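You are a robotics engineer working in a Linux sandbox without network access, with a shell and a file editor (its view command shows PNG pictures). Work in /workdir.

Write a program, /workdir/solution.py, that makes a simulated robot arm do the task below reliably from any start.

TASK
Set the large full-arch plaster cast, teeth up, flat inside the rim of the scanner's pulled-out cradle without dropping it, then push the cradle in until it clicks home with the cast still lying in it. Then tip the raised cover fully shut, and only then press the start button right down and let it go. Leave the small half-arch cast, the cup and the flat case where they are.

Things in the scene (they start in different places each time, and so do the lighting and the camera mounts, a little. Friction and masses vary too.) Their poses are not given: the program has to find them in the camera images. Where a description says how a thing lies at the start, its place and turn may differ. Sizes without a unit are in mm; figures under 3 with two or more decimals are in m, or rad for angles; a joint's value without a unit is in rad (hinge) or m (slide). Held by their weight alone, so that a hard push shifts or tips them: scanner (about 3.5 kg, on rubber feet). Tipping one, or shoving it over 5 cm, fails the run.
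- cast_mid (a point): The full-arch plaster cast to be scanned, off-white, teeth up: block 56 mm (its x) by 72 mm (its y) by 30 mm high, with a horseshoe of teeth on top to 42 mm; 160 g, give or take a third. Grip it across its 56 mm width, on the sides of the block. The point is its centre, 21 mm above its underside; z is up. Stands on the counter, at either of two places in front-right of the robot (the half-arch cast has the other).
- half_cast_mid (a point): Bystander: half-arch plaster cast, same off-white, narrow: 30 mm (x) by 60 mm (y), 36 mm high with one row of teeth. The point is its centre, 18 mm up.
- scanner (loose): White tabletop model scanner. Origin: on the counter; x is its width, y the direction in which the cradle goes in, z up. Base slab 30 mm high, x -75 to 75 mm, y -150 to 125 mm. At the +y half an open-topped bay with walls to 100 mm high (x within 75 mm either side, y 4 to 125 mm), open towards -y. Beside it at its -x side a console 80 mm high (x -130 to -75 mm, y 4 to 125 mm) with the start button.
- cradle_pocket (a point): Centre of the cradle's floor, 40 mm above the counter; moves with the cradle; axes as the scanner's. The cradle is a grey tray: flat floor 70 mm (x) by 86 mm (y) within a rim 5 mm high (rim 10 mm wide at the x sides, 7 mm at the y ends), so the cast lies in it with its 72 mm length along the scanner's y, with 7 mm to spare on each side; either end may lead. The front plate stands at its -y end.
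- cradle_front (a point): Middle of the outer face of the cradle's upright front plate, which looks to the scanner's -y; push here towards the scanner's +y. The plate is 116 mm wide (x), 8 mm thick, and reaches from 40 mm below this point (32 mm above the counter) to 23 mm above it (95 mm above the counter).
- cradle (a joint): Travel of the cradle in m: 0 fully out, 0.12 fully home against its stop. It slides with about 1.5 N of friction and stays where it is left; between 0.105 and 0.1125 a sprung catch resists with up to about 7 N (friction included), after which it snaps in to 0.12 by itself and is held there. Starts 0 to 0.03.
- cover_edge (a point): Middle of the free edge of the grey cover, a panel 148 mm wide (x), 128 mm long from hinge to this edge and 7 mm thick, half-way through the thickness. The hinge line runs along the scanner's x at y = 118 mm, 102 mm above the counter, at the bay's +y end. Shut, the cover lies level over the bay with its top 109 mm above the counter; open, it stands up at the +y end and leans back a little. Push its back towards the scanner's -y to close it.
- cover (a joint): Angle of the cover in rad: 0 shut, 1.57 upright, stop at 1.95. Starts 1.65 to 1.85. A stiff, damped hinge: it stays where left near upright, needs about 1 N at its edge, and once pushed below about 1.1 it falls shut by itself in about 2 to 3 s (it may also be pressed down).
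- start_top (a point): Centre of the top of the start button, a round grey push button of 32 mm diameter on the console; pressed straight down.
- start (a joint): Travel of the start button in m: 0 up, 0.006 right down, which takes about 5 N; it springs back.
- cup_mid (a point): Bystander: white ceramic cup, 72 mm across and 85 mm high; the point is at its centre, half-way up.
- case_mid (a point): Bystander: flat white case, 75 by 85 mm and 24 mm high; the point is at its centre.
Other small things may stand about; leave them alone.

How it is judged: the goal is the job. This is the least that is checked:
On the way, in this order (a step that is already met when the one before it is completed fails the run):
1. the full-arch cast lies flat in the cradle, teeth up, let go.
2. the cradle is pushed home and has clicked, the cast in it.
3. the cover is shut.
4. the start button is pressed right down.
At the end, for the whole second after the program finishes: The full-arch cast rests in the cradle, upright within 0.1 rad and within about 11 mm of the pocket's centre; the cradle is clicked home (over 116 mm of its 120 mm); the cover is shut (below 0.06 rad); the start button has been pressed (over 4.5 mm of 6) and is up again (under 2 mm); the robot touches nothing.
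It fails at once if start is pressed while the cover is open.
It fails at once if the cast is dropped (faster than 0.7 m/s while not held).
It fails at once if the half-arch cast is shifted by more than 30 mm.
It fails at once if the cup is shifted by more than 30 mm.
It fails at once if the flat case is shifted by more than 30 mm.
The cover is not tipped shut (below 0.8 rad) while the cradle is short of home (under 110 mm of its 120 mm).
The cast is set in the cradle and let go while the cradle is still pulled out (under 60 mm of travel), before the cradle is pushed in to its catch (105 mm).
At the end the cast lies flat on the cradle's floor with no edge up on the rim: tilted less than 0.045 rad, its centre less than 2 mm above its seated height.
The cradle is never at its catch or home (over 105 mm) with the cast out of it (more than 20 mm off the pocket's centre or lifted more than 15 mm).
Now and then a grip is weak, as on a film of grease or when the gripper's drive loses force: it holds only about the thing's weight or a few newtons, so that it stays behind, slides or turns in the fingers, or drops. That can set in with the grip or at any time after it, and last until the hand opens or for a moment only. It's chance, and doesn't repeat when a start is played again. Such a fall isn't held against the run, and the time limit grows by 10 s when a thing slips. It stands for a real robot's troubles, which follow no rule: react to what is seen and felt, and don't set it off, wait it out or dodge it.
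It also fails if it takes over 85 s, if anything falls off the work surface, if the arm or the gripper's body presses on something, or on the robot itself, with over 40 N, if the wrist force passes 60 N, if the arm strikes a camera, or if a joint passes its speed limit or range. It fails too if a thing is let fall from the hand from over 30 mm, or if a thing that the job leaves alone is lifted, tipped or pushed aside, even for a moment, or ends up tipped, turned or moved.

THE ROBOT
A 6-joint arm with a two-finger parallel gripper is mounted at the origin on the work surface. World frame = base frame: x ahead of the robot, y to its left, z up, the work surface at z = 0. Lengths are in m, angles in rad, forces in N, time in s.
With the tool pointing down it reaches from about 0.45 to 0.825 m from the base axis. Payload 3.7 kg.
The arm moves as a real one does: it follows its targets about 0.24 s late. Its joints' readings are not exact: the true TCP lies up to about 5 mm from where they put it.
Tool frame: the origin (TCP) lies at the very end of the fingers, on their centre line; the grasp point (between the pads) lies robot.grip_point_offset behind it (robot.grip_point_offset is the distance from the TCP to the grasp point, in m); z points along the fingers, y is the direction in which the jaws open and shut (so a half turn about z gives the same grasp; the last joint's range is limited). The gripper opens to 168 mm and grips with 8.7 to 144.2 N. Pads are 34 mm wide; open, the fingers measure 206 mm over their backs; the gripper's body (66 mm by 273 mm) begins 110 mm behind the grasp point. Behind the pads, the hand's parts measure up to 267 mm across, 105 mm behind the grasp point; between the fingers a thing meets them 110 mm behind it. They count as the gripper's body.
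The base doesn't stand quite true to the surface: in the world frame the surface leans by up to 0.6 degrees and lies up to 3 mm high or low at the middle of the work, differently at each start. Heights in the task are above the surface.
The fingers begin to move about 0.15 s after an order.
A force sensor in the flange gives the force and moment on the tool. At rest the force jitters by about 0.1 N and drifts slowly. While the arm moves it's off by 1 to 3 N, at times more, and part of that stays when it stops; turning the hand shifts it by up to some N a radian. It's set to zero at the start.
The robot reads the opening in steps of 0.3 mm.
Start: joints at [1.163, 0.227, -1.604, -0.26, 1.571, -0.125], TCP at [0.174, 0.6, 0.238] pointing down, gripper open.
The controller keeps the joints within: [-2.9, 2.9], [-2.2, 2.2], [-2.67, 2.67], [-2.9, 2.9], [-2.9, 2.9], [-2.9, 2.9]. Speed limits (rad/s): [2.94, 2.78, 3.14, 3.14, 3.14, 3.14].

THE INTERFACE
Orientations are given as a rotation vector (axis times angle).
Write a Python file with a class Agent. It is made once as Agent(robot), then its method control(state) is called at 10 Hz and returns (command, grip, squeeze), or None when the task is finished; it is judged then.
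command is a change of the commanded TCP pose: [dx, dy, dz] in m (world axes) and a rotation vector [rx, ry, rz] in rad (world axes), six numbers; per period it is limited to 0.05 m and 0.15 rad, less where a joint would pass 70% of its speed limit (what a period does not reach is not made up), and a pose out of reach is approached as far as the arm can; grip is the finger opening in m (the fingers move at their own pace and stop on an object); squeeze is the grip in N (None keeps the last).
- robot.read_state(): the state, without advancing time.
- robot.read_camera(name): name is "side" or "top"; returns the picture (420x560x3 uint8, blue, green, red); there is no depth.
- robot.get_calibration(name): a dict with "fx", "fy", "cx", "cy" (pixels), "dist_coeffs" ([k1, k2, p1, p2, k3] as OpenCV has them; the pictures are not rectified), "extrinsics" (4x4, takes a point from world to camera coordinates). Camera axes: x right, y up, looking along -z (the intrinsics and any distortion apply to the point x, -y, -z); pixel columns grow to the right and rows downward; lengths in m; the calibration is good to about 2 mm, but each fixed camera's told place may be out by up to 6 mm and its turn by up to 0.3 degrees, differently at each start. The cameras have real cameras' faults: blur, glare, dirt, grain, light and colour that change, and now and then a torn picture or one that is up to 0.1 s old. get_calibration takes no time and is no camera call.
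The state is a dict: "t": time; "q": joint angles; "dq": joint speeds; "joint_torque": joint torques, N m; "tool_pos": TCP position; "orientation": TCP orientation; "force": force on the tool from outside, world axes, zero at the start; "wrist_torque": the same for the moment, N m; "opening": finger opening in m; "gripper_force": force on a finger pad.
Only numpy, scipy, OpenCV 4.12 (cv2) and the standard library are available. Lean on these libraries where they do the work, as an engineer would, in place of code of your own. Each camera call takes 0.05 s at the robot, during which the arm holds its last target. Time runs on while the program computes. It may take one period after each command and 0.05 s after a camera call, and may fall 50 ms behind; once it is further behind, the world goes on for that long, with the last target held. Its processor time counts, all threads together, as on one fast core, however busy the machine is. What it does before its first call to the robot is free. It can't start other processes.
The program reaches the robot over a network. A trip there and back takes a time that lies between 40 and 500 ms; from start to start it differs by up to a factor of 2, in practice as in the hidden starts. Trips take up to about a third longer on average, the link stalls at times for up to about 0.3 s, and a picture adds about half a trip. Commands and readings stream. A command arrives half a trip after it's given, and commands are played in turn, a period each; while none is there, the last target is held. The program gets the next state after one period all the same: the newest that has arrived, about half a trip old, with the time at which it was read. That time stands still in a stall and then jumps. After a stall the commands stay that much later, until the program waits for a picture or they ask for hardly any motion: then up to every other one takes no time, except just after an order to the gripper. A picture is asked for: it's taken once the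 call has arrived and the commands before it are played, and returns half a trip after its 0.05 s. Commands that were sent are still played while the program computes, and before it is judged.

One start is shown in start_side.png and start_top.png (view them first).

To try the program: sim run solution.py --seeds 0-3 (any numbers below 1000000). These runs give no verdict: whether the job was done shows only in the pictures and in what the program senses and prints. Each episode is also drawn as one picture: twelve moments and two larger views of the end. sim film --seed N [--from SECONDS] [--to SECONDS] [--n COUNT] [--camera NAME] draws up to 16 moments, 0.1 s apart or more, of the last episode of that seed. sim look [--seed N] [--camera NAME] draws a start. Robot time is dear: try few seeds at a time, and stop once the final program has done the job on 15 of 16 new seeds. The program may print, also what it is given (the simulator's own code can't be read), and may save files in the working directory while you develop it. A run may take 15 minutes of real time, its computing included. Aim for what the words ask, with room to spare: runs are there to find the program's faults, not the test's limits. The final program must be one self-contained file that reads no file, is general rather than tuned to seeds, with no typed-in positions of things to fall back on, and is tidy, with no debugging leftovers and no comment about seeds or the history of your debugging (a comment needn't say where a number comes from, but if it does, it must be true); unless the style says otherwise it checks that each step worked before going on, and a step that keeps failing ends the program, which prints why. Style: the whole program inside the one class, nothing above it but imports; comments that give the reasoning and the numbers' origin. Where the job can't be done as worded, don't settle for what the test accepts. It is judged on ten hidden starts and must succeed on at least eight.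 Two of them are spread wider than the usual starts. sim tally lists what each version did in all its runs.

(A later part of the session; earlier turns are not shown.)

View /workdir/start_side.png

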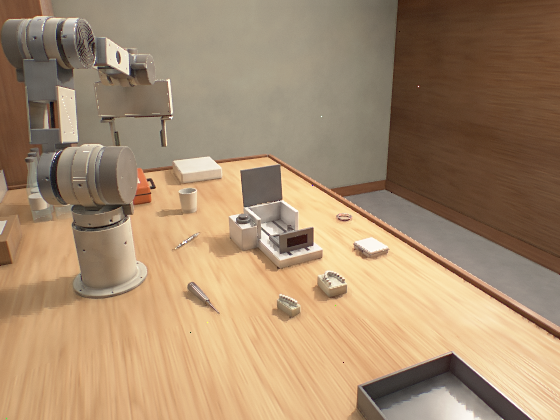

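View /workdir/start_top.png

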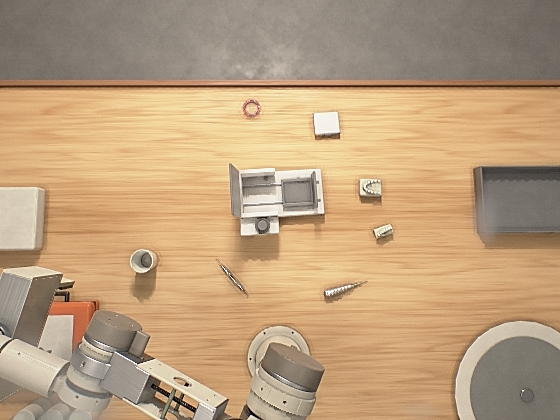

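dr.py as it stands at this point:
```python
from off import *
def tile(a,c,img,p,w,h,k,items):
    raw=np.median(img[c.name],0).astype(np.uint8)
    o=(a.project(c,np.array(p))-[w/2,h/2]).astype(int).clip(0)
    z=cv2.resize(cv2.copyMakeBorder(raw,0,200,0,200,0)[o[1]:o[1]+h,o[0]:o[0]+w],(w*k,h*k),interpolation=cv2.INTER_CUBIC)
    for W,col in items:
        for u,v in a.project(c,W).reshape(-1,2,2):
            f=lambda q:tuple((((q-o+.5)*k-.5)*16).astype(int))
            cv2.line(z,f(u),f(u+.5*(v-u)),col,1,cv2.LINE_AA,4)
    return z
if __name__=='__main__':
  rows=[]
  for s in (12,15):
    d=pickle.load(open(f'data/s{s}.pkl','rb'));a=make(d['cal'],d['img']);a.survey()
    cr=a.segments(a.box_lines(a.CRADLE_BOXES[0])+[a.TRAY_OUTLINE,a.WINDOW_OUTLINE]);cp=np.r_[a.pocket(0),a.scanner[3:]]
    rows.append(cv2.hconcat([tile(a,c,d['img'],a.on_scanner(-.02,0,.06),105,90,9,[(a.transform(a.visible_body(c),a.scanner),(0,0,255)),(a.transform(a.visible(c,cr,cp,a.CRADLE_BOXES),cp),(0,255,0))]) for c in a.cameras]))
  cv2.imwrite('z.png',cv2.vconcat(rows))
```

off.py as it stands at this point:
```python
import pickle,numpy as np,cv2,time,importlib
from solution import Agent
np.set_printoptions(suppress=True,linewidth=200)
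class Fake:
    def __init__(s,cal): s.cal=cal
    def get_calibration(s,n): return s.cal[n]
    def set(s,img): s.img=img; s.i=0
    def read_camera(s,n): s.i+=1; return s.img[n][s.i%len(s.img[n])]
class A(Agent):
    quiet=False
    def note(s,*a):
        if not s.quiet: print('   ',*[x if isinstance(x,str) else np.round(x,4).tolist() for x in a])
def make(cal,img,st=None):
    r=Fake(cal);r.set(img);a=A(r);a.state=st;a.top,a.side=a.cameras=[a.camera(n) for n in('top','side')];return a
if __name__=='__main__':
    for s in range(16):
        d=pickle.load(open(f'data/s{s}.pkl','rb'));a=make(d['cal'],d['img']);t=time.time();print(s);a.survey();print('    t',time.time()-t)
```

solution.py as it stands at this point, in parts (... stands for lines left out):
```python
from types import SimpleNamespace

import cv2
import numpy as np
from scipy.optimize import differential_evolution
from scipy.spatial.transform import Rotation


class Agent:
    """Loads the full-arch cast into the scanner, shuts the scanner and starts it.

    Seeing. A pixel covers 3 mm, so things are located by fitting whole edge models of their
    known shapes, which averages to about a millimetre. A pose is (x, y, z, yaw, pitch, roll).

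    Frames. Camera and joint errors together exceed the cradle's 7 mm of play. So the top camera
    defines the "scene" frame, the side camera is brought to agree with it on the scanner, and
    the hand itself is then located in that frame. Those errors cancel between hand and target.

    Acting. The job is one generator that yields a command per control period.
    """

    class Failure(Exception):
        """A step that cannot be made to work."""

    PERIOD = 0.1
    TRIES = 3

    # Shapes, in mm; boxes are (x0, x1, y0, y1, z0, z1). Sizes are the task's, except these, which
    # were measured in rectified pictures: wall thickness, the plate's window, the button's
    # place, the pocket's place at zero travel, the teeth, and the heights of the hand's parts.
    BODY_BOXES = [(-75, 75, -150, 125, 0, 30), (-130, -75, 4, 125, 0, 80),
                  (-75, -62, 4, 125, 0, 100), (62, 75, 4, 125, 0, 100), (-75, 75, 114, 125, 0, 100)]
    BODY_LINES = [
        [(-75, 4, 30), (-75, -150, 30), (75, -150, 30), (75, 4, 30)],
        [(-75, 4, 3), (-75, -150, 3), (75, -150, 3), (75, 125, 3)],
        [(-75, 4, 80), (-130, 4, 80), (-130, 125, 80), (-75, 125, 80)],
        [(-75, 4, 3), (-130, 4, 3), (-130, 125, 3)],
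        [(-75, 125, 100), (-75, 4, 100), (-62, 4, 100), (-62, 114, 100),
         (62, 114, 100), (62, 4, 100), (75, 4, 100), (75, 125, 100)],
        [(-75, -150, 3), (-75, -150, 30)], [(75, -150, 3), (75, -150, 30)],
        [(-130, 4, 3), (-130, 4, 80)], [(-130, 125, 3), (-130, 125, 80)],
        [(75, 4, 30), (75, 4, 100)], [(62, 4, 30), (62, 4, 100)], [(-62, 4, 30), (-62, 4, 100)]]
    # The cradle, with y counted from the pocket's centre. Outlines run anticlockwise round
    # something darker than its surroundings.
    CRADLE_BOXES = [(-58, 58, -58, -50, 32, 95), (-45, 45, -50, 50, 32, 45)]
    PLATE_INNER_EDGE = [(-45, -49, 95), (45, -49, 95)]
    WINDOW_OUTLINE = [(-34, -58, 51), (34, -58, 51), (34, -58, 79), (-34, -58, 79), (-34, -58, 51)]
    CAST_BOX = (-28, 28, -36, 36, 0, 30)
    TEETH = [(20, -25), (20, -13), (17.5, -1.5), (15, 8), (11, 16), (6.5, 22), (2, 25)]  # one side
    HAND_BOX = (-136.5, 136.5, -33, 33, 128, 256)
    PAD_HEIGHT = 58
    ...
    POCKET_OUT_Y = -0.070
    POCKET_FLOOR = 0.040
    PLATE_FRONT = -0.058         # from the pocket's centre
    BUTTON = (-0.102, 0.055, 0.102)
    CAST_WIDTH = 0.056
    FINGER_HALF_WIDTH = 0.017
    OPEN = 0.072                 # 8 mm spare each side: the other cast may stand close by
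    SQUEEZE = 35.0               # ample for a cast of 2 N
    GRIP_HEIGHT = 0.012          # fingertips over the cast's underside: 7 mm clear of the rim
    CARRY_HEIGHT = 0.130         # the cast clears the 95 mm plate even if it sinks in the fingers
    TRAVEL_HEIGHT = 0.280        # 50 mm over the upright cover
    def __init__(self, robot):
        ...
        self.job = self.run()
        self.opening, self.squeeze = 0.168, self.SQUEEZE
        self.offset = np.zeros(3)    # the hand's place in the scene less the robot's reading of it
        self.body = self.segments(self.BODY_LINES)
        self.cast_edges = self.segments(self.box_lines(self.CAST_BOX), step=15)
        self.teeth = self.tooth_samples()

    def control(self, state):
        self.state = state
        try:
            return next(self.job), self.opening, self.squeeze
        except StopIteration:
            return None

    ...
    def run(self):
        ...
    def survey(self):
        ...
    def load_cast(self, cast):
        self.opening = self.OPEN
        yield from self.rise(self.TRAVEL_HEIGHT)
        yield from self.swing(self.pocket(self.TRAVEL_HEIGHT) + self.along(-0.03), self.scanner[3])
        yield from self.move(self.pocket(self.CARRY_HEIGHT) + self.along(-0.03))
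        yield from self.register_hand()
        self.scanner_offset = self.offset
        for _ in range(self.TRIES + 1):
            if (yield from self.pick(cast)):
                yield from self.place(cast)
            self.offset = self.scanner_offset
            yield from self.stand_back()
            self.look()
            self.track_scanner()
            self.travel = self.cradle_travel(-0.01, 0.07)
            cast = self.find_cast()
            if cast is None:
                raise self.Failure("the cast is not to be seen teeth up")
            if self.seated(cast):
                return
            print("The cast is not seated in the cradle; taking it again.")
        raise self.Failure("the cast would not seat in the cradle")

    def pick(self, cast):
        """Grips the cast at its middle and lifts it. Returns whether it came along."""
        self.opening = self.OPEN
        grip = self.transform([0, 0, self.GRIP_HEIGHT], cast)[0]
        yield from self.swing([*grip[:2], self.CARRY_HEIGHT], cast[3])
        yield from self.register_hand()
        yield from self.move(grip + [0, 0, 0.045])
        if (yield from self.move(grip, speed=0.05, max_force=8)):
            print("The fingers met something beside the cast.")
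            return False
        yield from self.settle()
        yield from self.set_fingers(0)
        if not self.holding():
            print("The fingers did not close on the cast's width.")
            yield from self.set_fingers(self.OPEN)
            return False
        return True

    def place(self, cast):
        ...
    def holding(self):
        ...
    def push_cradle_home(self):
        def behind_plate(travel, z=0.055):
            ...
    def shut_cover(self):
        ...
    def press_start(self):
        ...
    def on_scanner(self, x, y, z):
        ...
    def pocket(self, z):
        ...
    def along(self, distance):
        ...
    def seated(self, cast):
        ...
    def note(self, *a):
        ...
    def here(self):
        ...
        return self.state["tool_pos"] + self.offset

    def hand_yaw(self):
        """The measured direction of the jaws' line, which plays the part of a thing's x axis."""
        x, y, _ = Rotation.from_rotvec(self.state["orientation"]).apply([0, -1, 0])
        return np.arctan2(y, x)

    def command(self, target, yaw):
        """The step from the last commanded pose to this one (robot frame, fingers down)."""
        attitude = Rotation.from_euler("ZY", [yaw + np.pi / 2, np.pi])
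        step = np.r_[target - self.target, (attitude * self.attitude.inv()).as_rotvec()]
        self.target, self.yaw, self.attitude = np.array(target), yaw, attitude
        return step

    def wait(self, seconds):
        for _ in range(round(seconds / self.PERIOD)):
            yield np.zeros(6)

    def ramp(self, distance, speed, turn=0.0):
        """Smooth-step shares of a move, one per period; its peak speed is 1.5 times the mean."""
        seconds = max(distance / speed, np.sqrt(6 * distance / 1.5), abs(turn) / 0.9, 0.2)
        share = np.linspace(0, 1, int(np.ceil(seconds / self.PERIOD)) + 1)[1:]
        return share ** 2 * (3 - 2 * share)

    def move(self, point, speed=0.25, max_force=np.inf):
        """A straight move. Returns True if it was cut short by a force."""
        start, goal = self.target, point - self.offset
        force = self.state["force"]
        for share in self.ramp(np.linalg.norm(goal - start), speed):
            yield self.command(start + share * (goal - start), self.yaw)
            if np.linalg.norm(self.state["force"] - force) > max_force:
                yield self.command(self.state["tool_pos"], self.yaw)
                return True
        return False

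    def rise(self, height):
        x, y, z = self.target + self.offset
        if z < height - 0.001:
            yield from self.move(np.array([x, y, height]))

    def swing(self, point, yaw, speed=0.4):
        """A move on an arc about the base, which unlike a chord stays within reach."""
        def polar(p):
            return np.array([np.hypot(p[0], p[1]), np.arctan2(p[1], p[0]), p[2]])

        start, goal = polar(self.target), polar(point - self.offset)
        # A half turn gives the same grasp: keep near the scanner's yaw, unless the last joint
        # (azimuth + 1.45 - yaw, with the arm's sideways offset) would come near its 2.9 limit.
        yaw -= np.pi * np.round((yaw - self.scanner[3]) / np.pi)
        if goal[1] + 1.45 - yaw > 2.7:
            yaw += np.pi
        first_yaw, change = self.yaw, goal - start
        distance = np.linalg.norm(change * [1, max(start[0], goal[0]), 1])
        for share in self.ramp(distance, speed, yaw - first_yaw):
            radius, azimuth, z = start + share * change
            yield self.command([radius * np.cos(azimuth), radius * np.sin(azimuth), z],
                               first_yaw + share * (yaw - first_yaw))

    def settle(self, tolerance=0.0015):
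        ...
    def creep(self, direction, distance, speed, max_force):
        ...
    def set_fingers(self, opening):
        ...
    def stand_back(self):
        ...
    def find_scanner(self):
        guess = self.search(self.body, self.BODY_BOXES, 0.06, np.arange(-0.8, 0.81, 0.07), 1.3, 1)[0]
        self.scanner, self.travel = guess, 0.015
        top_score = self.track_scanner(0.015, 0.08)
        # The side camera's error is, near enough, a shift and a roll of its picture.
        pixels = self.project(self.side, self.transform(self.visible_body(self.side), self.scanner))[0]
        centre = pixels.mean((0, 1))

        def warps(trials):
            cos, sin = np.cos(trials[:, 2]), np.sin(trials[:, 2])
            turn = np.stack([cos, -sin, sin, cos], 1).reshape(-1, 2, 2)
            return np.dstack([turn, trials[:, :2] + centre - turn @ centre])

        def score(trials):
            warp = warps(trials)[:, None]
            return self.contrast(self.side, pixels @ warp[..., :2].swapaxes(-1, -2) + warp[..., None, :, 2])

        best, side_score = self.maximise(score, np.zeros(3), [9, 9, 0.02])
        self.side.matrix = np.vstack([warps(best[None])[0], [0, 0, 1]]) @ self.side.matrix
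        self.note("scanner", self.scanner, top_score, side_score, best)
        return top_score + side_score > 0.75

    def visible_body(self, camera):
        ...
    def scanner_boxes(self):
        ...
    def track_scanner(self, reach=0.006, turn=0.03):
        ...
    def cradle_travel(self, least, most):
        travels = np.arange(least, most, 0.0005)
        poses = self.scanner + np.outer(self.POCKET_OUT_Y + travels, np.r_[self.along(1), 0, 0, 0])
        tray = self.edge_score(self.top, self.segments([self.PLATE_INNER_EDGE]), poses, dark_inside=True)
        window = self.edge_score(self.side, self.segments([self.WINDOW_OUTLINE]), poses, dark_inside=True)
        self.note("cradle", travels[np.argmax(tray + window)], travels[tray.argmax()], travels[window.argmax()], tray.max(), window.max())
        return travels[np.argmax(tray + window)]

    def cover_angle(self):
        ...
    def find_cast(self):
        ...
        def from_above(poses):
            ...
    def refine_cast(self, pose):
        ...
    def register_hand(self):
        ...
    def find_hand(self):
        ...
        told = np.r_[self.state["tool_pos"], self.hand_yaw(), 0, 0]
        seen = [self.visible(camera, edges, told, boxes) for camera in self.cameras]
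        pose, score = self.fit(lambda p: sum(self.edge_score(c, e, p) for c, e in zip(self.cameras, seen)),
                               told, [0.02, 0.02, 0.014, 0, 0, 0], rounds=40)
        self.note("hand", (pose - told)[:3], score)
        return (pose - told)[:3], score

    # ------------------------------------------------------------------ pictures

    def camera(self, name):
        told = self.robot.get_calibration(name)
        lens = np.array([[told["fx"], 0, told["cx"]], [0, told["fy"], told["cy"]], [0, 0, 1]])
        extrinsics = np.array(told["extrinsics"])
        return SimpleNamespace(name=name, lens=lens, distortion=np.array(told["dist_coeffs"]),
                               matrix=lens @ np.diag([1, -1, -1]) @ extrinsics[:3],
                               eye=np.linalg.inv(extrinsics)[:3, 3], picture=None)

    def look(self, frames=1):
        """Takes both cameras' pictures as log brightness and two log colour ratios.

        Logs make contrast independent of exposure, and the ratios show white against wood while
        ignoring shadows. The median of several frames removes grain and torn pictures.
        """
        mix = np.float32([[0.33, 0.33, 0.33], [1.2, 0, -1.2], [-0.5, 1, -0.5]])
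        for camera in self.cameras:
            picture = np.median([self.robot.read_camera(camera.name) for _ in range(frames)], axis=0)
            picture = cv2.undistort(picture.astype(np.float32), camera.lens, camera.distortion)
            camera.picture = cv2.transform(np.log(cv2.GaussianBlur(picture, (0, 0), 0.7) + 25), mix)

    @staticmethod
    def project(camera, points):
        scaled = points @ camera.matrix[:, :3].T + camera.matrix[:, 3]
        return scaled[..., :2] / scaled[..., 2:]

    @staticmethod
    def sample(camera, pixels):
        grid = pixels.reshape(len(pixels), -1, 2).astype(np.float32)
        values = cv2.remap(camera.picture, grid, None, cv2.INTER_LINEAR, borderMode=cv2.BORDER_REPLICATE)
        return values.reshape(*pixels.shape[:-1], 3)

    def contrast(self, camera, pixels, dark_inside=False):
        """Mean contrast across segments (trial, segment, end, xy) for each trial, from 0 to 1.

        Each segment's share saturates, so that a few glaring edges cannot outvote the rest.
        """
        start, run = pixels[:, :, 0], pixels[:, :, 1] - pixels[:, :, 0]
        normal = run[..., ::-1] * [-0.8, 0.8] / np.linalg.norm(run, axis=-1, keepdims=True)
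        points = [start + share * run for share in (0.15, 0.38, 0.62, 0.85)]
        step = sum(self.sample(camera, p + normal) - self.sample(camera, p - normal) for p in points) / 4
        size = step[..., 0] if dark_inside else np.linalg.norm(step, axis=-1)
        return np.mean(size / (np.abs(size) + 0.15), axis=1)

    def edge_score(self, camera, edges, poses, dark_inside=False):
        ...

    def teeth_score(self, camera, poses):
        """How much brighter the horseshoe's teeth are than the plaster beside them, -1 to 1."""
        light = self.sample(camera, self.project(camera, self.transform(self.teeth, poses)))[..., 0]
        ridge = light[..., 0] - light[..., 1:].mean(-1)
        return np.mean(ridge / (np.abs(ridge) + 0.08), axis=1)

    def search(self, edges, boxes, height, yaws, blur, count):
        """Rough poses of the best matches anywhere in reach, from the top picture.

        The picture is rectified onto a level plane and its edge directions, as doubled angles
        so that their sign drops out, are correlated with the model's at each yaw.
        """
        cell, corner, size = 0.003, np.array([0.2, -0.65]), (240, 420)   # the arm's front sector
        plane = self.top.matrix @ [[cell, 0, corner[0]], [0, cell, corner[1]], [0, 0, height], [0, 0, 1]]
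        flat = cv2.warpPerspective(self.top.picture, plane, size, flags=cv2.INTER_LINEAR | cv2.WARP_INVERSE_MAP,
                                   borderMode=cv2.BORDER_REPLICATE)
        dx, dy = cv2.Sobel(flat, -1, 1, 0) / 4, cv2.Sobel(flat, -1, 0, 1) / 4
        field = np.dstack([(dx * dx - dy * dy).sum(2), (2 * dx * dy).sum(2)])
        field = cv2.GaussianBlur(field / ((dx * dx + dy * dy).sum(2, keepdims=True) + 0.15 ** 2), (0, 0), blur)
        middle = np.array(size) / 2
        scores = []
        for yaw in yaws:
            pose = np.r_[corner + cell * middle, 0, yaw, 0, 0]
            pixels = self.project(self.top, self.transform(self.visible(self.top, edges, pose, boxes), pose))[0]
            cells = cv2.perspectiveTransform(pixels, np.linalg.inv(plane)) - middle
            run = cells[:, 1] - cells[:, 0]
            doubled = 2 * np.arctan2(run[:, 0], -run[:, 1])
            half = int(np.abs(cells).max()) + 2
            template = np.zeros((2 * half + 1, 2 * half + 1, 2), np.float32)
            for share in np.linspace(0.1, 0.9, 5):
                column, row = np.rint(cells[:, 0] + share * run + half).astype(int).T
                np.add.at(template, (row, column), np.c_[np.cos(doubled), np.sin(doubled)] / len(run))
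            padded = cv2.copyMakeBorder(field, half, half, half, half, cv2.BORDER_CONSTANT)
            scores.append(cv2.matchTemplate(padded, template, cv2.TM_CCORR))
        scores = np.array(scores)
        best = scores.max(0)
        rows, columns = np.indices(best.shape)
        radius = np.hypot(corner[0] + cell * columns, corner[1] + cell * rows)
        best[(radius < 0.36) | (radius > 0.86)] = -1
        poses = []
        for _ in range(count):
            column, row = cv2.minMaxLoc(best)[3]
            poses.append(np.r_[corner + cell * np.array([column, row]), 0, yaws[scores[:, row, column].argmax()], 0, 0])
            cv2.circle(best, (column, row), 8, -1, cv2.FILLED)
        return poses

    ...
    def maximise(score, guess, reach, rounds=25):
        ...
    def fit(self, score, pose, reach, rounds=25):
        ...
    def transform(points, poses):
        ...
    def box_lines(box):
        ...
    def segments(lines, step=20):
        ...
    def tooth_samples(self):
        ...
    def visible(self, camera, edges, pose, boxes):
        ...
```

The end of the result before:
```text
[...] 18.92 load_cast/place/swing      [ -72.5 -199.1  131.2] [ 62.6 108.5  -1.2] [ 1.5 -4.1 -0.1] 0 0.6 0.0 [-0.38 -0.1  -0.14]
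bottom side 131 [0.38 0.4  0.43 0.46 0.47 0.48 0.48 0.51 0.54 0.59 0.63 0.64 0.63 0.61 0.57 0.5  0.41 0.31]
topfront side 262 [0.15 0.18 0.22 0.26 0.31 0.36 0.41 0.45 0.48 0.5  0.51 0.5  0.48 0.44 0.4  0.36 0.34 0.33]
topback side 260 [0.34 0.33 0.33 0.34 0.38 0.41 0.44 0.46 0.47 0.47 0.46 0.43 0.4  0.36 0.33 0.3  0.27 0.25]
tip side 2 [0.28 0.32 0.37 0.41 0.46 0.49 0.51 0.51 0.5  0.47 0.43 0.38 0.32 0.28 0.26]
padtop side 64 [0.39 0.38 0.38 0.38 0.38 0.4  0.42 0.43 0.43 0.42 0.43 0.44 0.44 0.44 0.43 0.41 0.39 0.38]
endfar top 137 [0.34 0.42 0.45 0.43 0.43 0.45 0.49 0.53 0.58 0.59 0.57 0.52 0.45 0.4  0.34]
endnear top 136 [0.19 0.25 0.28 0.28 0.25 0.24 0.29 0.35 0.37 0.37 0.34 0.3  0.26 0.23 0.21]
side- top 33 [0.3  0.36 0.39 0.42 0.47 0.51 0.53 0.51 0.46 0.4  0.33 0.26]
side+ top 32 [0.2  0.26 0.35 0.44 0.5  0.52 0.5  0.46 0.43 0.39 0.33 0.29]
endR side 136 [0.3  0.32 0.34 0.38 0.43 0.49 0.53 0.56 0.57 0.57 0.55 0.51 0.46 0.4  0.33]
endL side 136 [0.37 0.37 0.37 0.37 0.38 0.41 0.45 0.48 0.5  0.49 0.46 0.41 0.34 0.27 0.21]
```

```bash
cd /workdir; cat > t8.py <<'E'
from dr import *
import glob
from scipy.optimize import least_squares
Q=[];P=[]
for f in glob.glob('runs/r*.pkl'):
    d=pickle.load(open(f,'rb'))
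    for tag,st,*_ in d['log']: Q.append(st['q']);P.append(st['tool_pos'])
    dq=np.array([np.abs(l[1]['dq']) for l in d['log']]);i=np.unravel_index(dq.argmax(),dq.shape);print(f,dq.max().round(2),i,d['log'][i[0]][0])
Q=np.array(Q);P=np.array(P);print(Q.min(0).round(2),Q.max(0).round(2))
r=P[:,0]*np.cos(Q[:,0])+P[:,1]*np.sin(Q[:,0]);w=-P[:,0]*np.sin(Q[:,0])+P[:,1]*np.cos(Q[:,0]);print('lat',w.mean(),w.std())
B=lambda a,b:np.stack([a*0+1,np.sin(a),np.cos(a),np.sin(a-b),np.cos(a-b)],-1)
cr,res,*_=np.linalg.lstsq(B(Q[:,1],Q[:,2]),r,rcond=None);cz,res2,*_=np.linalg.lstsq(B(Q[:,1],Q[:,2]),P[:,2],rcond=None);print(cr.round(3),cz.round(3),res,res2)
a,b=np.meshgrid(np.linspace(-2.2,2.2,900),np.linspace(-2.67,-.05,900));R=np.hypot(B(a,b)@cr,w.mean());Z=B(a,b)@cz
for z in(.01,.055,.1,.13,.2,.24,.28): m=(abs(Z-z)<.002)&(B(a,b)@cr>0);print(z,R[m].min().round(3),R[m].max().round(3))
for s in (10,11,12,14,9,5):
    d=pickle.load(open(f'runs/r{s}.pkl','rb'));a=make(d['cal'],d['looks'][0]['img']);a.quiet=True;a.look(3);a.find_scanner();a.quiet=False
    for l in d['looks']:
        if l['by']=='push_cradle_home': a.robot.set(l['img']);a.look();a.cover_angle()
E
python3 t8.py
```

```text
runs/r14.pkl 0.99 (np.int64(154), np.int64(5)) load_cast/place/swing
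runs/r5.pkl 1.61 (np.int64(166), np.int64(5)) load_cast/place/swing
runs/r10.pkl 1.57 (np.int64(158), np.int64(5)) load_cast/place/swing
runs/r1.pkl 0.89 (np.int64(351), np.int64(2)) press_start/swing
runs/r12.pkl 1.57 (np.int64(120), np.int64(5)) load_cast/pick/swing
runs/r9.pkl 0.78 (np.int64(334), np.int64(0)) shut_cover/swing
runs/r11.pkl 0.98 (np.int64(154), np.int64(5)) load_cast/place/swing
[-0.88 -0.42 -2.46 -1.06  1.56 -0.13] [ 1.16  0.79 -1.22 -0.07  1.57  2.3 ]
lat 0.07769186782671984 0.0002419853986159545
[ 0.231  0.335 -0.     0.325  0.001] [-0.003  0.     0.334 -0.     0.326] [0.00139464] [0.00074979]
0.01 0.392 0.894
0.055 0.38 0.892
0.1 0.115 0.886
0.13 0.078 0.881
0.2 0.078 0.863
0.24 0.078 0.849
0.28 0.078 0.832
    cover 1.62 1.1291999816894531 0.8776999711990356 1.1291999816894531
    cover -0.04 0.9355999827384949 0.9355999827384949 0.930400013923645
    cover 1.67 1.2282999753952026 0.9740999937057495 1.2282999753952026
    cover 1.74 1.2167999744415283 0.9108999967575073 1.2167999744415283
    cover 1.78 1.4384000301361084 0.8655999898910522 1.4384000301361084
    cover 1.66 1.316100001335144 0.7850000262260437 1.316100001335144
```

```bash
cd /workdir; cp solution.py v1.py; python3 - <<'E'
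s=open('solution.py').read()
def between(a,b): return s[s.index(a):s.index(b)]
tail=s[s.index("    # ------------------------------------------------------------------ pictures"):]
head='''from types import SimpleNamespace

import cv2
import numpy as np
from scipy.optimize import differential_evolution
from scipy.spatial.transform import Rotation


class Agent:
    """Loads the full-arch cast into the scanner, shuts the scanner and starts it.

    Seeing. A pixel covers about 3 mm, so things are located by fitting whole edge models of
    their known shapes, which averages to a fraction of that. A pose is (x, y, z, yaw, pitch, roll).

    Frames. Camera and joint errors together exceed the cradle's 7 mm of play. So the top camera
    defines the "scene" frame, the side camera is brought to agree with it on the scanner, and
    the hand itself is then located in that frame. The errors cancel between hand and target.

    Acting. The job is one generator that yields a command per control period.
    """

    class Failure(Exception):
        """A step that cannot be made to work."""

    PERIOD = 0.1
    TRIES = 3

    # Shapes, in mm; boxes are (x0, x1, y0, y1, z0, z1). Sizes are the task's where it gives them.
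    # The rest (feet, wall thickness, the plate's window, the teeth, the heights of the hand's
    # parts) were measured in the cameras' pictures.
'''+between("    BODY_BOXES = ","    # The cradle, with y")+'''    # The cradle has y counted from the pocket's centre. The top of its plate is brighter than
    # what lies behind it, and the window is dark; both lines run with the dark side on their left.
    CRADLE_BOXES = [(-58, 58, -58, -50, 32, 95), (-45, 45, -50, 50, 32, 45)]
    PLATE_INNER_EDGE = [(-45, -49, 95), (45, -49, 95)]
    WINDOW_OUTLINE = [(-34, -58, 51), (34, -58, 51), (34, -58, 79), (-34, -58, 79), (-34, -58, 51)]
    COVER_OUTLINE = [(-74, -10, 7), (-74, -128, 7), (74, -128, 7), (74, -10, 7)]   # from the hinge
    CAST_BOX = (-28, 28, -36, 36, 0, 30)
    TEETH = [(20, -25), (20, -13), (17.5, -1.5), (15, 8), (11, 16), (6.5, 22), (2, 25)]  # one side
    HAND_BOX = (-136.5, 136.5, -33, 33, 131, 261)    # from the fingertips, x along the jaws' line

    # Places on the scanner, in m. The pocket's y and the button were measured; the rest is given.
    POCKET_OUT_Y = -0.070        # the pocket's centre at zero travel
    POCKET_FLOOR = 0.040
    PLATE_FRONT = -0.058         # from the pocket's centre
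    HINGE = (0, 0.118, 0.102)
    BUTTON = (-0.102, 0.055, 0.101)

    CAST_WIDTH = 0.056
    FINGER_HALF_WIDTH = 0.017
    OPEN = 0.072                 # only 8 mm spare each side: the other cast may stand close by
    SQUEEZE = 25.0               # ample for a cast that weighs 2 N
    GRIP_HEIGHT = 0.012          # fingertips over the cast's underside: 7 mm clear of the rim
    CARRY_HEIGHT = 0.130         # clears the 95 mm plate even with the cast sunk in the fingers
    TRAVEL_HEIGHT = 0.265        # 35 mm over the upright cover

    def __init__(self, robot):
        cv2.setNumThreads(1)     # processor time counts for all threads, so more only add overhead
        self.robot = robot
        self.state = None
        self.job = self.run()
        self.opening = self.OPEN
        self.target = self.yaw = self.attitude = None     # the commanded pose, in the robot's frame
        self.top = self.side = self.cameras = None
        self.scanner = self.travel = self.cast = None     # as last seen
        self.offset = np.zeros(3)      # the hand's place in the scene less the robot's reading of it
        self.scanner_offset = None     # the same, as measured over the scanner
        self.body_edges = self.segments(self.BODY_LINES)
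        self.cast_edges = self.segments(self.box_lines(self.CAST_BOX), step=15)
        self.cast_top = self.segments(self.box_lines(self.CAST_BOX)[:1], step=15)
        self.teeth = self.tooth_samples()

    def control(self, state):
        self.state = state
        step = next(self.job, None)
        return None if step is None else (step, self.opening, self.SQUEEZE)

    # ------------------------------------------------------------------ the job

    def run(self):
        self.adopt_measured_pose()
        self.yaw = self.hand_yaw() % (2 * np.pi)
        self.top, self.side = self.cameras = [self.camera(name) for name in ("top", "side")]
        try:
            self.survey()
            yield from self.load_cast()
            yield from self.push_cradle_home()
            yield from self.shut_cover()
            yield from self.press_start()
            print("Done: cast loaded, cradle home, cover shut, start pressed.")
        except self.Failure as failure:
            print(f"Stopped: {failure}.")

    def survey(self):
        """Finds the scanner, its cradle and the cast while the arm is still out of the way."""
        for _ in range(self.TRIES):
            self.look()
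            if self.find_scanner():
                self.travel = self.cradle_travel(0.04)
                if self.find_cast(on_scanner_too=False):
                    return
        raise self.Failure("the scanner and the full-arch cast were not both found")

    def load_cast(self):
        yield from self.pass_over(self.pocket(0) + self.along(-0.03))
        yield from self.move(self.pocket(self.CARRY_HEIGHT) + self.along(-0.03))
        yield from self.register_hand()
        self.scanner_offset = self.offset
        for _ in range(self.TRIES + 1):
            placed = (yield from self.pick()) and (yield from self.place())
            self.offset = self.scanner_offset
            if placed:
                yield from self.inspect(most_travel=0.06)
            if not (placed and self.find_cast_in_pocket()):
                yield from self.look_for_lost_cast()
            if self.seated():
                return
            print("The cast is not seated in the cradle; taking it again.")
        raise self.Failure("the cast would not seat in the cradle")

    def pick(self):
        """Grips the cast level with its middle, where its weight cannot turn it. True if held."""
        grip = self.transform([0, 0, self.GRIP_HEIGHT], self.cast)[0]
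        yield from self.swing([*grip[:2], self.CARRY_HEIGHT], self.cast[3])
        yield from self.register_hand()
        yield from self.move(grip + [0, 0, 0.045])
        if (yield from self.move(grip, speed=0.04, max_force=8)):
            print("The fingers met something on their way down beside the cast.")
            return False
        yield from self.settle()
        for _ in range(self.TRIES):
            yield from self.grip()
            if not self.holding():
                print("The fingers did not close on the cast's width.")
                break
            if self.state["gripper_force"] > 0.6 * self.SQUEEZE:
                return True
            print("The grip feels weak; gripping again.")
            yield from self.release()
        yield from self.release()
        return False

    def place(self):
        """Carries the cast to the pocket, lowers it by feel and lets go. False if lost on the way."""
        self.offset = self.scanner_offset
        yield from self.while_holding(self.rise(self.CARRY_HEIGHT))
        yield from self.while_holding(self.swing(self.pocket(self.CARRY_HEIGHT), self.scanner[3]))
        # Unnoticed, the block can sink 18 mm before it leaves the pads; the teeth add 12 mm more.
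        sunk = 0.018
        if not self.holding():
            yield from self.wait(0.6)
            if self.state["opening"] < 0.01:
                print("The cast slipped out of the fingers.")
                self.opening = self.OPEN
                return False
            print("The cast has shifted in the fingers; carrying it higher.")
            sunk = 0.030
            yield from self.rise(self.CARRY_HEIGHT + 0.02)
            yield from self.swing(self.pocket(self.CARRY_HEIGHT + 0.02), self.scanner[3])
        yield from self.settle(0.003)
        yield from self.move(self.pocket(self.POCKET_FLOOR + self.GRIP_HEIGHT + sunk + 0.002), speed=0.1)
        yield from self.settle()
        # This ends with the fingertips at the rim's height, so the cast is down even if a weak
        # grip lets it ride up without a force to show for it.
        yield from self.creep_down(sunk + 0.009, 0.007, self.state["force"][2] + 2.5)
        yield from self.release()
        return True

    def look_for_lost_cast(self):
        """Searches with the arm swung well to the left, where it hides nothing of the cast's way."""
        azimuth = np.arctan2(self.scanner[1], self.scanner[0]) + 0.7
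        yield from self.pass_over(0.6 * np.array([np.cos(azimuth), np.sin(azimuth)]), turn=0.7)
        yield from self.settle(0.03)
        for _ in range(self.TRIES):
            self.look()
            self.track_scanner()
            self.travel = self.cradle_travel(0.06)
            if self.find_cast(on_scanner_too=True):
                yield from self.pass_over(self.pocket(0) + self.along(-0.03))
                return
        raise self.Failure("the cast is nowhere to be seen teeth up")

    def push_cradle_home(self):
        def at_plate(travel, z=0.055):
            """Where the fingers' sides touch the plate at this travel, 25 mm above the slab."""
            return self.on_scanner(0, self.POCKET_OUT_Y + travel + self.PLATE_FRONT - self.FINGER_HALF_WIDTH, z)

        self.opening = 0.03
        for attempt in range(self.TRIES):
            yield from self.swing(at_plate(self.travel - 0.012, self.CARRY_HEIGHT), self.scanner[3])
            yield from self.settle(0.005)
            yield from self.move(at_plate(self.travel - 0.012))
            yield from self.settle(0.01)
            yield from self.move(at_plate(0.097), speed=0.05, max_force=12)
            # Slowly through the catch, which took up to about 15 N at the wrist. The arm yields
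            # some 3 mm under that, so the aim is the stop itself, not just the catch's far end.
            yield from self.move(at_plate(0.120 + 0.002 * attempt), speed=0.015, max_force=25)
            yield from self.wait(0.6)
            yield from self.move(at_plate(0.095))
            yield from self.inspect(most_travel=0.13)
            # Let go, the cradle either is home at 120 mm or rests at its catch near 106 mm.
            if self.travel > 0.1135:
                if not self.find_cast_in_pocket():
                    raise self.Failure("the cast is no longer in the cradle")
                return
            print("The cradle has not clicked home; pushing again.")
        raise self.Failure("the cradle would not click home")

    def shut_cover(self):
        cast_in_view = self.cast_from_above(self.cast)[0]
        for _ in range(self.TRIES):
            # Fingertips 93 mm above the hinge start behind the cover at its furthest lean (its
            # edge at y = 165 mm) and stroke it to 0.8 rad, well past where it falls by itself.
            yield from self.pass_over(self.on_scanner(0, 0.195, 0))
            yield from self.settle(0.01)
            yield from self.move(self.on_scanner(0, 0.195, 0.195))
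            yield from self.move(self.on_scanner(0, 0.050, 0.195), speed=0.09, max_force=10)
            yield from self.rise(self.TRAVEL_HEIGHT)
            yield from self.stand_back()
            for _ in range(self.TRIES):
                self.look()
                # The bay's walls mimic a shut cover's outline, so the cast must have vanished too.
                if self.cover_angle() < 0.06 and self.cast_from_above(self.cast)[0] < 0.5 * cast_in_view:
                    return
            print("The cover is not shut; pushing again.")
        raise self.Failure("the cover would not shut")

    def press_start(self):
        self.opening = 0
        x, y, z = self.BUTTON
        yield from self.swing(self.on_scanner(x, y, 0.16), self.scanner[3])
        for _ in range(self.TRIES):
            yield from self.move(self.on_scanner(x, y, z + 0.009), speed=0.1)
            yield from self.settle()
            yield from self.wait(0.2)
            free = self.state["force"][2]
            # The spring is preloaded to 2 N and ends at 5 N, so 9 N is the stop. That is met
            # very slowly: there the force rises by tens of newtons a millimetre.
            touched = yield from self.creep_down(0.018, 0.005, free + 1.5)
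            top = self.state["tool_pos"][2]
            stopped = touched and (yield from self.creep_down(0.012, 0.002, free + 9))
            stroke = top - self.state["tool_pos"][2]
            yield from self.rise(0.14)
            yield from self.settle(0.005)
            if stopped and stroke > 0.0045:
                return
            print("The button's full stroke was not felt; pressing again.")
        raise self.Failure("the start button would not go right down")

    # ------------------------------------------------------------------ places

    def on_scanner(self, x, y, z):
        return self.transform([x, y, z], self.scanner)[0]

    def in_scanner_frame(self, points):
        return Rotation.from_euler("z", -self.scanner[3]).apply(points - self.scanner[:3])

    def pocket(self, z):
        return self.on_scanner(0, self.POCKET_OUT_Y + self.travel, z)

    def along(self, distance):
        """A step in the direction in which the cradle goes in."""
        return self.on_scanner(0, distance, 0) - self.scanner[:3]

    def over_scanner(self, points):
        """Whether these points lie over the base slab."""
        x, y, _ = self.in_scanner_frame(points).T
        return (np.abs(x) < 0.075) & (y > -0.150) & (y < 0.125)

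    def seated(self):
        """Whether all the cast's corners are at least 1 mm inside the 70 by 86 mm rim."""
        corners = self.transform([(x, y, 0) for x in (-0.028, 0.028) for y in (-0.036, 0.036)], self.cast)[0]
        from_centre = self.in_scanner_frame(corners) - self.in_scanner_frame(self.pocket(0))
        return bool(np.all(np.abs(from_centre[:, :2]) < [0.034, 0.042]))

    # ------------------------------------------------------------------ moving

    def hand_yaw(self):
        """The measured direction of the jaws' line, which plays the part of a thing's x axis."""
        x, y, _ = Rotation.from_rotvec(self.state["orientation"]).apply([0, -1, 0])
        return np.arctan2(y, x)

    def adopt_measured_pose(self):
        self.target = np.array(self.state["tool_pos"])
        self.attitude = Rotation.from_rotvec(self.state["orientation"])

'''+between("    def command(self","    def ramp(")+'''    def ramp(self, distance, speed, turn=0.0):
        """Smooth-step shares of a move, one per period.

        The peak speed is 1.5 times the mean, so means of 0.32 m/s and 0.9 rad/s keep a step within
        the 0.05 m and 0.15 rad allowed. The peak acceleration, 6 d / T^2, is held to 1.5 m/s^2.
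        """
        seconds = max(distance / speed, np.sqrt(6 * distance / 1.5), turn / 0.9, 0.2)
        share = np.linspace(0, 1, int(np.ceil(seconds / self.PERIOD)) + 1)[1:]
        return share ** 2 * (3 - 2 * share)

'''+between("    def move(self","    def swing(")+'''    def swing(self, point, yaw):
        """A move on an arc about the base, which unlike a chord stays within reach."""
        def polar(p):
            return np.array([np.hypot(p[0], p[1]), np.arctan2(p[1], p[0]), p[2]])

        start, goal = polar(self.target), polar(point - self.offset)
        # A half turn gives the same grasp: keep near the scanner's yaw, unless the last joint
        # (azimuth + 1.45 - yaw, with the arm's sideways offset) would come near its 2.9 limit.
        yaw -= np.pi * np.round((yaw - self.scanner[3]) / np.pi)
        if goal[1] + 1.45 - yaw > 2.7:
            yaw += np.pi
        first_yaw, turn, change = self.yaw, yaw - self.yaw, goal - start
        distance = np.linalg.norm(change * [1, max(start[0], goal[0]), 1])
        for share in self.ramp(distance, 0.32, max(abs(turn), 0.8 * abs(turn - change[1]))):
            radius, azimuth, z = start + share * change
            yield self.command([radius * np.cos(azimuth), radius * np.sin(azimuth), z], first_yaw + share * turn)

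    def pass_over(self, point, turn=0.0):
        """Goes to above a point at a height that clears everything, the raised cover included."""
        yield from self.rise(self.TRAVEL_HEIGHT)
        yield from self.swing([*point[:2], self.TRAVEL_HEIGHT], self.scanner[3] + turn)

    def stand_back(self):
        """Takes the hand out of both cameras' lines to the scanner."""
        yield from self.rise(self.CARRY_HEIGHT)
        yield from self.swing(self.on_scanner(0, -0.27, 0.24), self.scanner[3])
        yield from self.settle(0.03)

    def settle(self, tolerance=0.0015):
        """Waits for the arm to catch up. If the controller cut a step short, the rest is sent again."""
        for _ in range(2):
            for _ in range(20):
                if np.linalg.norm(self.state["tool_pos"] - self.target) < tolerance:
                    return
                yield np.zeros(6)
            goal = self.target + self.offset
            self.adopt_measured_pose()
            yield from self.move(goal, speed=0.05, max_force=10)
        raise self.Failure("the arm did not reach its target")

    def creep_down(self, distance, speed, max_force):
        """Lowers the hand until the upward force passes max_force; returns whether it did.

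        The arm is stiff and is seen about 0.45 s late. The target is therefore never let further
        ahead of the measured height than that lag explains (plus 0.8 mm for the arm's standing
        error), which bounds the force of the contact even when the link stalls.
        """
        lowest = self.target[2] - distance
        while self.state["tool_pos"][2] > lowest + 0.001:
            x, y, z = self.target
            measured = self.state["tool_pos"][2]
            if self.state["force"][2] > max_force:
                yield self.command([x, y, measured], self.yaw)
                return True
            allowed = max(z - speed * self.PERIOD, measured - 0.0008 - 0.45 * speed, lowest)
            yield self.command([x, y, min(z, allowed)], self.yaw)
        return False

    def holding(self):
        return abs(self.state["opening"] - self.CAST_WIDTH) < 0.003

    def while_holding(self, motion):
        """Plays a motion only for as long as the cast's block is between the pads."""
        while self.holding() and (step := next(motion, None)) is not None:
            yield step

    def grip(self):
        yield from self.set_fingers(0, self.CAST_WIDTH + 0.003)
        yield from self.wait(0.3)      # for the force to build up

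    def release(self):
        yield from self.set_fingers(self.OPEN, self.OPEN - 0.003)

    def set_fingers(self, opening, passing):
        """Orders an opening and waits, for 1.5 s at most, until the fingers are beyond `passing`."""
        self.opening = opening
        for _ in range(15):
            yield np.zeros(6)
            if (self.state["opening"] - passing) * (opening - passing) > 0:
                return

    # ------------------------------------------------------------------ finding things

    def inspect(self, most_travel):
        """Stands back and sees where the scanner and its cradle are now."""
        yield from self.stand_back()
        self.look()
        self.track_scanner()
        self.travel = self.cradle_travel(most_travel)

    def find_scanner(self):
        """Locates the scanner from above and aligns the side camera on it. True if both fit."""
        yaws = np.arange(-0.8, 0.81, 0.07)     # its cradle faces the robot's right
        scores, places = self.search(self.body_edges, self.BODY_BOXES, 0.06, yaws, blur=1.3)
        self.scanner = self.peaks(scores, places, yaws, count=1)[0]
        self.travel = 0.015                    # mid-range; it only decides which edges are hidden
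        top_score = self.track_scanner(reach=0.015, turn=0.08)
        # The side camera's error is, near enough, a shift and a roll of its picture.
'''+between("        pixels = self.project(self.side, self.transform(self.visible_body",'        self.note("scanner"')+'''        return top_score + side_score > 0.75   # true fits scored 0.9 and more

    def visible_body(self, camera):
        y = 1000 * (self.POCKET_OUT_Y + self.travel)
        boxes = np.vstack([self.BODY_BOXES, np.add(self.CRADLE_BOXES, [0, 0, y, y, 0, 0])])
        return self.visible(camera, self.body_edges, self.scanner, boxes)

    def track_scanner(self, reach=0.006, turn=0.03):
        """Refits the scanner near its last pose, as a push can shift it. Returns the fit's score."""
        edges = self.visible_body(self.top)
        self.scanner, score = self.fit(lambda poses: self.edge_score(self.top, edges, poses),
                                       self.scanner, [reach, reach, 0, turn, 0, 0])
        return score

    def cradle_travel(self, most):
        """The plate's edge from above is sharp but shadows mimic it; the window is unmistakable."""
        travels = np.arange(-0.005, most, 0.0005)
        poses = self.scanner + np.outer(self.POCKET_OUT_Y + travels, np.r_[self.along(1), 0, 0, 0])
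        plate = self.edge_score(self.top, self.segments([self.PLATE_INNER_EDGE]), poses, dark_left=True)
        window = self.edge_score(self.side, self.segments([self.WINDOW_OUTLINE]), poses, dark_left=True)
        return travels[np.argmax(plate + 1.5 * window)]

    def cover_angle(self):
        angles = np.arange(-0.04, 1.97, 0.01)
        poses = np.array([[*self.on_scanner(*self.HINGE), self.scanner[3], 0, 0]] * len(angles))
        poses[:, 5] = -angles
        outline = self.segments([self.COVER_OUTLINE])
        return angles[np.argmax(sum(self.edge_score(camera, outline, poses) for camera in self.cameras))]

    def cast_from_above(self, poses):
        """The block's outline and the horseshoe, which neither the case nor the half-arch has."""
        return self.edge_score(self.top, self.cast_top, poses) + self.teeth_score(self.top, poses)

    def find_cast_in_pocket(self):
        guesses = [np.r_[self.pocket(self.POCKET_FLOOR), self.scanner[3] + end, 0, 0] for end in (0, np.pi)]
        fits = [self.fit(self.cast_from_above, guess, [0.014, 0.014, 0, 0.2, 0, 0]) for guess in guesses]
        return self.accept_cast([self.refine_cast(max(fits, key=lambda fit: fit[1])[0])], 0.7)

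    def find_cast(self, on_scanner_too):
        """Searches the counter to the right of the bay, and the scanner itself if asked."""
        yaws = np.arange(0, np.pi, 0.13)
        scores, places = self.search(self.cast_top, [self.CAST_BOX], 0.03, yaws, blur=0.8)
        over_scanner = self.over_scanner(places.reshape(-1, 3)).reshape(places.shape[:2])
        counter = ~over_scanner & (places[..., 1] < max(self.scanner[1], 0))
        guesses = self.peaks(scores * counter, places, yaws, count=7)
        if on_scanner_too:
            for guess in self.peaks(scores * over_scanner, places, yaws, count=4):
                guess[:3] += (self.top.eye - guess[:3]) * self.POCKET_FLOOR / self.top.eye[2]   # up the ray
                guesses.append(guess)
        rough = [self.fit(self.cast_from_above, guess + [0, 0, 0, end, 0, 0], [0.007, 0.007, 0, 0.15, 0, 0], 8)
                 for guess in guesses for end in (0, np.pi)]
        rough.sort(key=lambda fit: -fit[1])
        return self.accept_cast([self.refine_cast(pose) for pose, _ in rough[:5]], 0.62)

    def refine_cast(self, pose):
        """On the counter both cameras see the cast and give its height too; the plate hides it from the side."""
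        on_scanner = self.over_scanner(pose[:3])
        views = [(camera, self.visible(camera, self.cast_edges, pose, [self.CAST_BOX]))
                 for camera in ([self.top] if on_scanner else self.cameras)]

        def score(poses):
            return np.mean([self.edge_score(camera, edges, poses) + 0.7 * self.teeth_score(camera, poses)
                            for camera, edges in views], axis=0)

        return self.fit(score, pose, [0.004, 0.004, 0 if on_scanner else 0.008, 0.08, 0, 0], 15)

    def accept_cast(self, fits, least_score):
        pose, score = max(fits, key=lambda fit: fit[1])
        if score > least_score:
            self.cast = pose
        return score > least_score

    def register_hand(self):
        """Measures the offset between the hand as seen and as read, which varies from place to place."""
        yield from self.settle()
        for _ in range(self.TRIES):
            self.look()
            self.state = self.robot.read_state()
            offset, score = self.find_hand()
            # True fits scored 0.8 and more, and agreed within 5 mm across the workspace.
            if score > 0.6 and (self.scanner_offset is None or np.linalg.norm(offset - self.scanner_offset) < 0.009):
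                self.offset = offset
                return
        raise self.Failure("the hand could not be located in the pictures")

    def find_hand(self):
        gap = 1000 * self.state["opening"] / 2
        boxes = [self.HAND_BOX, (gap, gap + 19, -17, 17, 1, 62), (-gap - 19, -gap, -17, 17, 1, 62)]   # body, pads
        edges = self.segments([line for box in boxes for line in self.box_lines(box)])
        read = np.r_[self.state["tool_pos"], self.hand_yaw(), 0, 0]
        views = [(camera, self.visible(camera, edges, read, boxes)) for camera in self.cameras]
        # The reach covers the camera's 6 mm and 0.3 degrees (7 mm) plus the arm's 5 mm.
        pose, score = self.fit(lambda poses: sum(self.edge_score(*view, poses) for view in views),
                               read, [0.02, 0.02, 0.014, 0, 0, 0], 40)
        return (pose - read)[:3], score

'''
tail=tail.replace("def look(self, frames=1):","def look(self):").replace("range(frames)","range(3)").replace("median of several frames removes","median of three frames tames").replace("dark_inside","dark_left")
tail=tail.replace('''        Each segment's share saturates, so that a few glaring edges cannot outvote the rest.
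''','''        Each segment's share saturates, so that a few glaring edges cannot outvote the rest.
        With dark_left only brightness counts, and an edge the wrong way round counts against.
''')
tail=tail.replace('''yaws, blur, count):
        """Rough poses of the best matches anywhere in reach, from the top picture.
''','''yaws, blur):
        """Match scores (yaw, row, column) all over the counter, and each cell's place on it.
''')
a=tail.index("        scores = np.array(scores)");b=tail.index("    @staticmethod\n    def maximise")
tail=tail[:a]+'''        rows, columns = np.indices(field.shape[:2])
        places = np.dstack([corner[0] + cell * columns, corner[1] + cell * rows, np.zeros_like(rows)])
        radius = np.linalg.norm(places, axis=2)
        return np.array(scores) * ((radius > 0.36) & (radius < 0.86)), places   # the arm's reach and a margin

    @staticmethod
    def peaks(scores, places, yaws, count):
        """Rough poses at a search's best scores, at least 8 cells apart."""
        best, poses = scores.max(0), []
        for _ in range(count):
            column, row = cv2.minMaxLoc(best)[3]
            poses.append(np.r_[places[row, column], yaws[scores[:, row, column].argmax()], 0, 0])
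            cv2.circle(best, (column, row), 8, -1, cv2.FILLED)
        return poses

'''+tail[b:]
open('solution.py','w').write(head+tail)
E
cat > instr.txt <<'E'
    def note(s,*a):
        if getattr(s,'quiet',False): return
        t=('%.1f '%s.state['t'] if s.state else '')+' '.join(x if isinstance(x,str) else str(np.round(np.array(x,float),4).tolist()) for x in a); print(t)
        if hasattr(s,'notes'): s.notes.append(t)
    def find_scanner(s): r=super().find_scanner(); s.note('scanner',s.scanner[[0,1,3]],r); return r
    def cradle_travel(s,m): r=super().cradle_travel(m); s.note('travel',r,'scanner',s.scanner[[0,1,3]]); return r
    def cover_angle(s): r=super().cover_angle(); s.note('cover',r,'cast seen',s.cast_from_above(s.cast)); return r
    def find_hand(s): r=super().find_hand(); s.note('hand',*r); return r
    def accept_cast(s,fits,l):
        r=super().accept_cast(fits,l); p,v=max(fits,key=lambda f:f[1]); s.best=v
        s.rival=max([f[1] for f in fits if np.linalg.norm(f[0][:2]-p[:2])>.025]+[0])
        s.note('cast',p[:4],v,'rival',s.rival,'from pocket',(s.in_scanner_frame(p[:3])-s.in_scanner_frame(s.pocket(0)))[:2],(p[3]-s.scanner[3]+1.57)%np.pi-1.57,'above',s.cast_from_above(p)); return r
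    def creep_down(s,*a):
        r=yield from super().creep_down(*a); s.note('contact',r,(s.state['tool_pos']+s.offset)[2]); return r
E
python3 - <<'E'
w=open('wrap0.txt').read();a=w.index("    def note(");b=w.index("    def control(")
open('wrap.txt','w').write(w[:a]+open('instr.txt').read()+w[b:])
o=open('off.py').read();a=o.index("    quiet=False");b=o.index("def make")
open('off.py','w').write(o[:a]+"    quiet=False\n"+open('instr.txt').read()+o[b:])
E
python3 off.py | grep -E "cast" | cut -c1-90
cat > t9.py <<'E'
from off import *
A.quiet=True
for s in (1,10,11,12,14,9,5):
    d=pickle.load(open(f'runs/r{s}.pkl','rb'));a=make(d['cal'],d['looks'][0]['img']);a.survey();out=[]
    for l in d['looks'][1:]:
        a.robot.set(l['img']);a.look();a.state=l['st']
        if l['by']=='register_hand':
            out.append('hand %s'%(a.find_hand()[0]*1e3).round(1));ok=a.find_cast_in_pocket() if 0 else 0
        elif l['by']=='shut_cover': out.append('shut %.2f %.2f'%(a.cover_angle(),a.cast_from_above(a.cast)[0]))
        else:
            a.track_scanner();a.travel=a.cradle_travel(.13);ok=a.find_cast_in_pocket();out.append('tr %.1f pocket %d %.2f %.2f'%(a.travel*1e3,ok,a.best,a.cast_from_above(a.cast)[0]))
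    print(s,out)
for s in range(16):
    d=pickle.load(open(f'data/s{s}.pkl','rb'));a=make(d['cal'],d['img']);a.survey();c=a.cast;a.find_cast_in_pocket();e=a.best;a.find_cast(True);print(s,'empty pocket %.2f'%e,'all: %.2f %.2f'%(a.best,a.rival),np.linalg.norm(a.cast[:2]-c[:2]).round(4))
E
python3 t9.py
```

```text
cast [0.493, -0.2091, 0.0001, 0.966] 1.0175 rival 0.5362 from pocket [-0.0607, -0.2071] 1.
cast [0.3974, -0.35, -0.0003, 5.7696] 0.9091 rival 0.5349 from pocket [-0.2557, -0.2951] -
cast [0.4799, -0.4067, -0.0019, 6.1204] 0.9794 rival 0.5537 from pocket [0.0641, -0.5193] 
cast [0.4833, -0.2217, 0.0018, 5.5567] 1.0058 rival 0.6423 from pocket [-0.1528, -0.2667] 
cast [0.5566, -0.3385, 0.0027, 6.1631] 0.9056 rival 0.5387 from pocket [0.0295, -0.4123] 0
cast [0.5295, -0.2245, -0.0004, 0.6642] 0.9003 rival 0.4899 from pocket [-0.0983, -0.1619]
cast [0.5648, -0.2166, 0.0052, 5.5483] 0.9763 rival 0.5883 from pocket [0.0179, -0.3435] -
cast [0.6236, -0.2894, 0.0033, 6.2302] 0.8782 rival 0.5236 from pocket [0.1228, -0.2183] 0
cast [0.5635, -0.2694, 0.0039, 6.2201] 0.9069 rival 0.6016 from pocket [-0.0759, -0.2788] 
cast [0.6182, -0.2087, 0.0032, 6.0056] 0.8081 rival 0.494 from pocket [0.0062, -0.2635] -0
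cast [0.6365, -0.3248, 0.0019, 0.8433] 0.9638 rival 0.5461 from pocket [0.1581, -0.2576] 0
cast [0.4869, -0.2203, 0.0041, 0.0965] 0.6835 rival 0.5629 from pocket [-0.0148, -0.1983] 
cast [0.6503, -0.2242, 0.0008, 0.8716] 0.9604 rival 0.5798 from pocket [0.2483, -0.3716] 0
cast [0.4736, -0.2048, 0.0006, 0.6703] 0.9956 rival 0.5387 from pocket [-0.035, -0.2746] 0
cast [0.4954, -0.2064, 0.0031, 0.4203] 1.0282 rival 0.5685 from pocket [-0.1197, -0.2862] 
cast [0.6317, -0.292, 0.001, 0.9467] 0.9117 rival 0.6054 from pocket [0.1761, -0.3722] 1.1
1 ['hand [-8.5  9.6 -2.1]', 'hand [-3.8  9.9 -5.8]', 'tr 11.5 pocket 1 1.28 1.49', 'tr 119.5 pocket 1 1.30 1.50', 'shut 0.01 0.00']
10 ['hand [-3.3 -1.  -3.9]', 'hand [-3.1 -0.6 -1.2]', 'tr 16.0 pocket 1 1.33 1.55', 'tr 119.5 pocket 1 1.37 1.58', 'shut -0.01 0.03']
11 ['hand [-7.7 -0.7 -1.1]', 'hand [-6.4 -0.3 -0.2]', 'tr 3.5 pocket 1 0.88 0.97', 'tr 119.0 pocket 1 1.17 1.35', 'shut -0.01 0.05']
12 ['hand [ 1.3  3.2 -5.1]', 'hand [-1.2  1.4 -8.7]', 'tr 9.0 pocket 1 1.23 1.44', 'tr 117.0 pocket 1 1.23 1.44', 'shut -0.04 0.10']
14 ['hand [-4.9  5.7 -2.3]', 'hand [-3.5  5.5 -1.8]', 'tr 18.5 pocket 1 1.30 1.52', 'tr 118.5 pocket 1 1.32 1.52', 'shut -0.02 0.01']
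9 ['hand [ 5.5  3.5 -2.8]', 'hand [ 4.8  2.3 -3.5]', 'tr 21.5 pocket 1 1.05 1.20', 'tr 120.0 pocket 1 1.13 1.30', 'shut 0.01 0.18']
5 ['hand [-2.8  0.5 -3.5]', 'hand [-2.9  1.  -3.9]', 'tr 2.5 pocket 0 0.38 1.07', 'hand [-2.8  1.4 -4.2]', 'tr 3.5 pocket 1 1.21 1.39', 'tr 119.5 pocket 1 1.21 1.40', 'shut 0.01 0.01']
0 empty pocket 0.40 all: 1.02 0.67 0.0
1 empty pocket 0.43 all: 0.91 0.70 0.0
2 empty pocket 0.41 all: 0.98 0.80 0.0
3 empty pocket 0.39 all: 1.01 0.64 0.0
4 empty pocket 0.52 all: 0.91 0.76 0.0
5 empty pocket 0.37 all: 0.90 0.66 0.0
6 empty pocket 0.58 all: 0.98 0.77 0.0
7 empty pocket 0.44 all: 0.88 0.57 0.0
8 empty pocket 0.45 all: 0.91 0.69 0.0
9 empty pocket 0.42 all: 0.81 0.62 0.0
10 empty pocket 0.44 all: 0.96 0.82 0.0
11 empty pocket 0.35 all: 0.68 0.56 0.0
12 empty pocket 0.48 all: 0.96 0.58 0.0
13 empty pocket 0.41 all: 1.00 0.54 0.0
14 empty pocket 0.49 all: 1.03 0.77 0.0
15 empty pocket 0.45 all: 0.91 0.78 0.0
```

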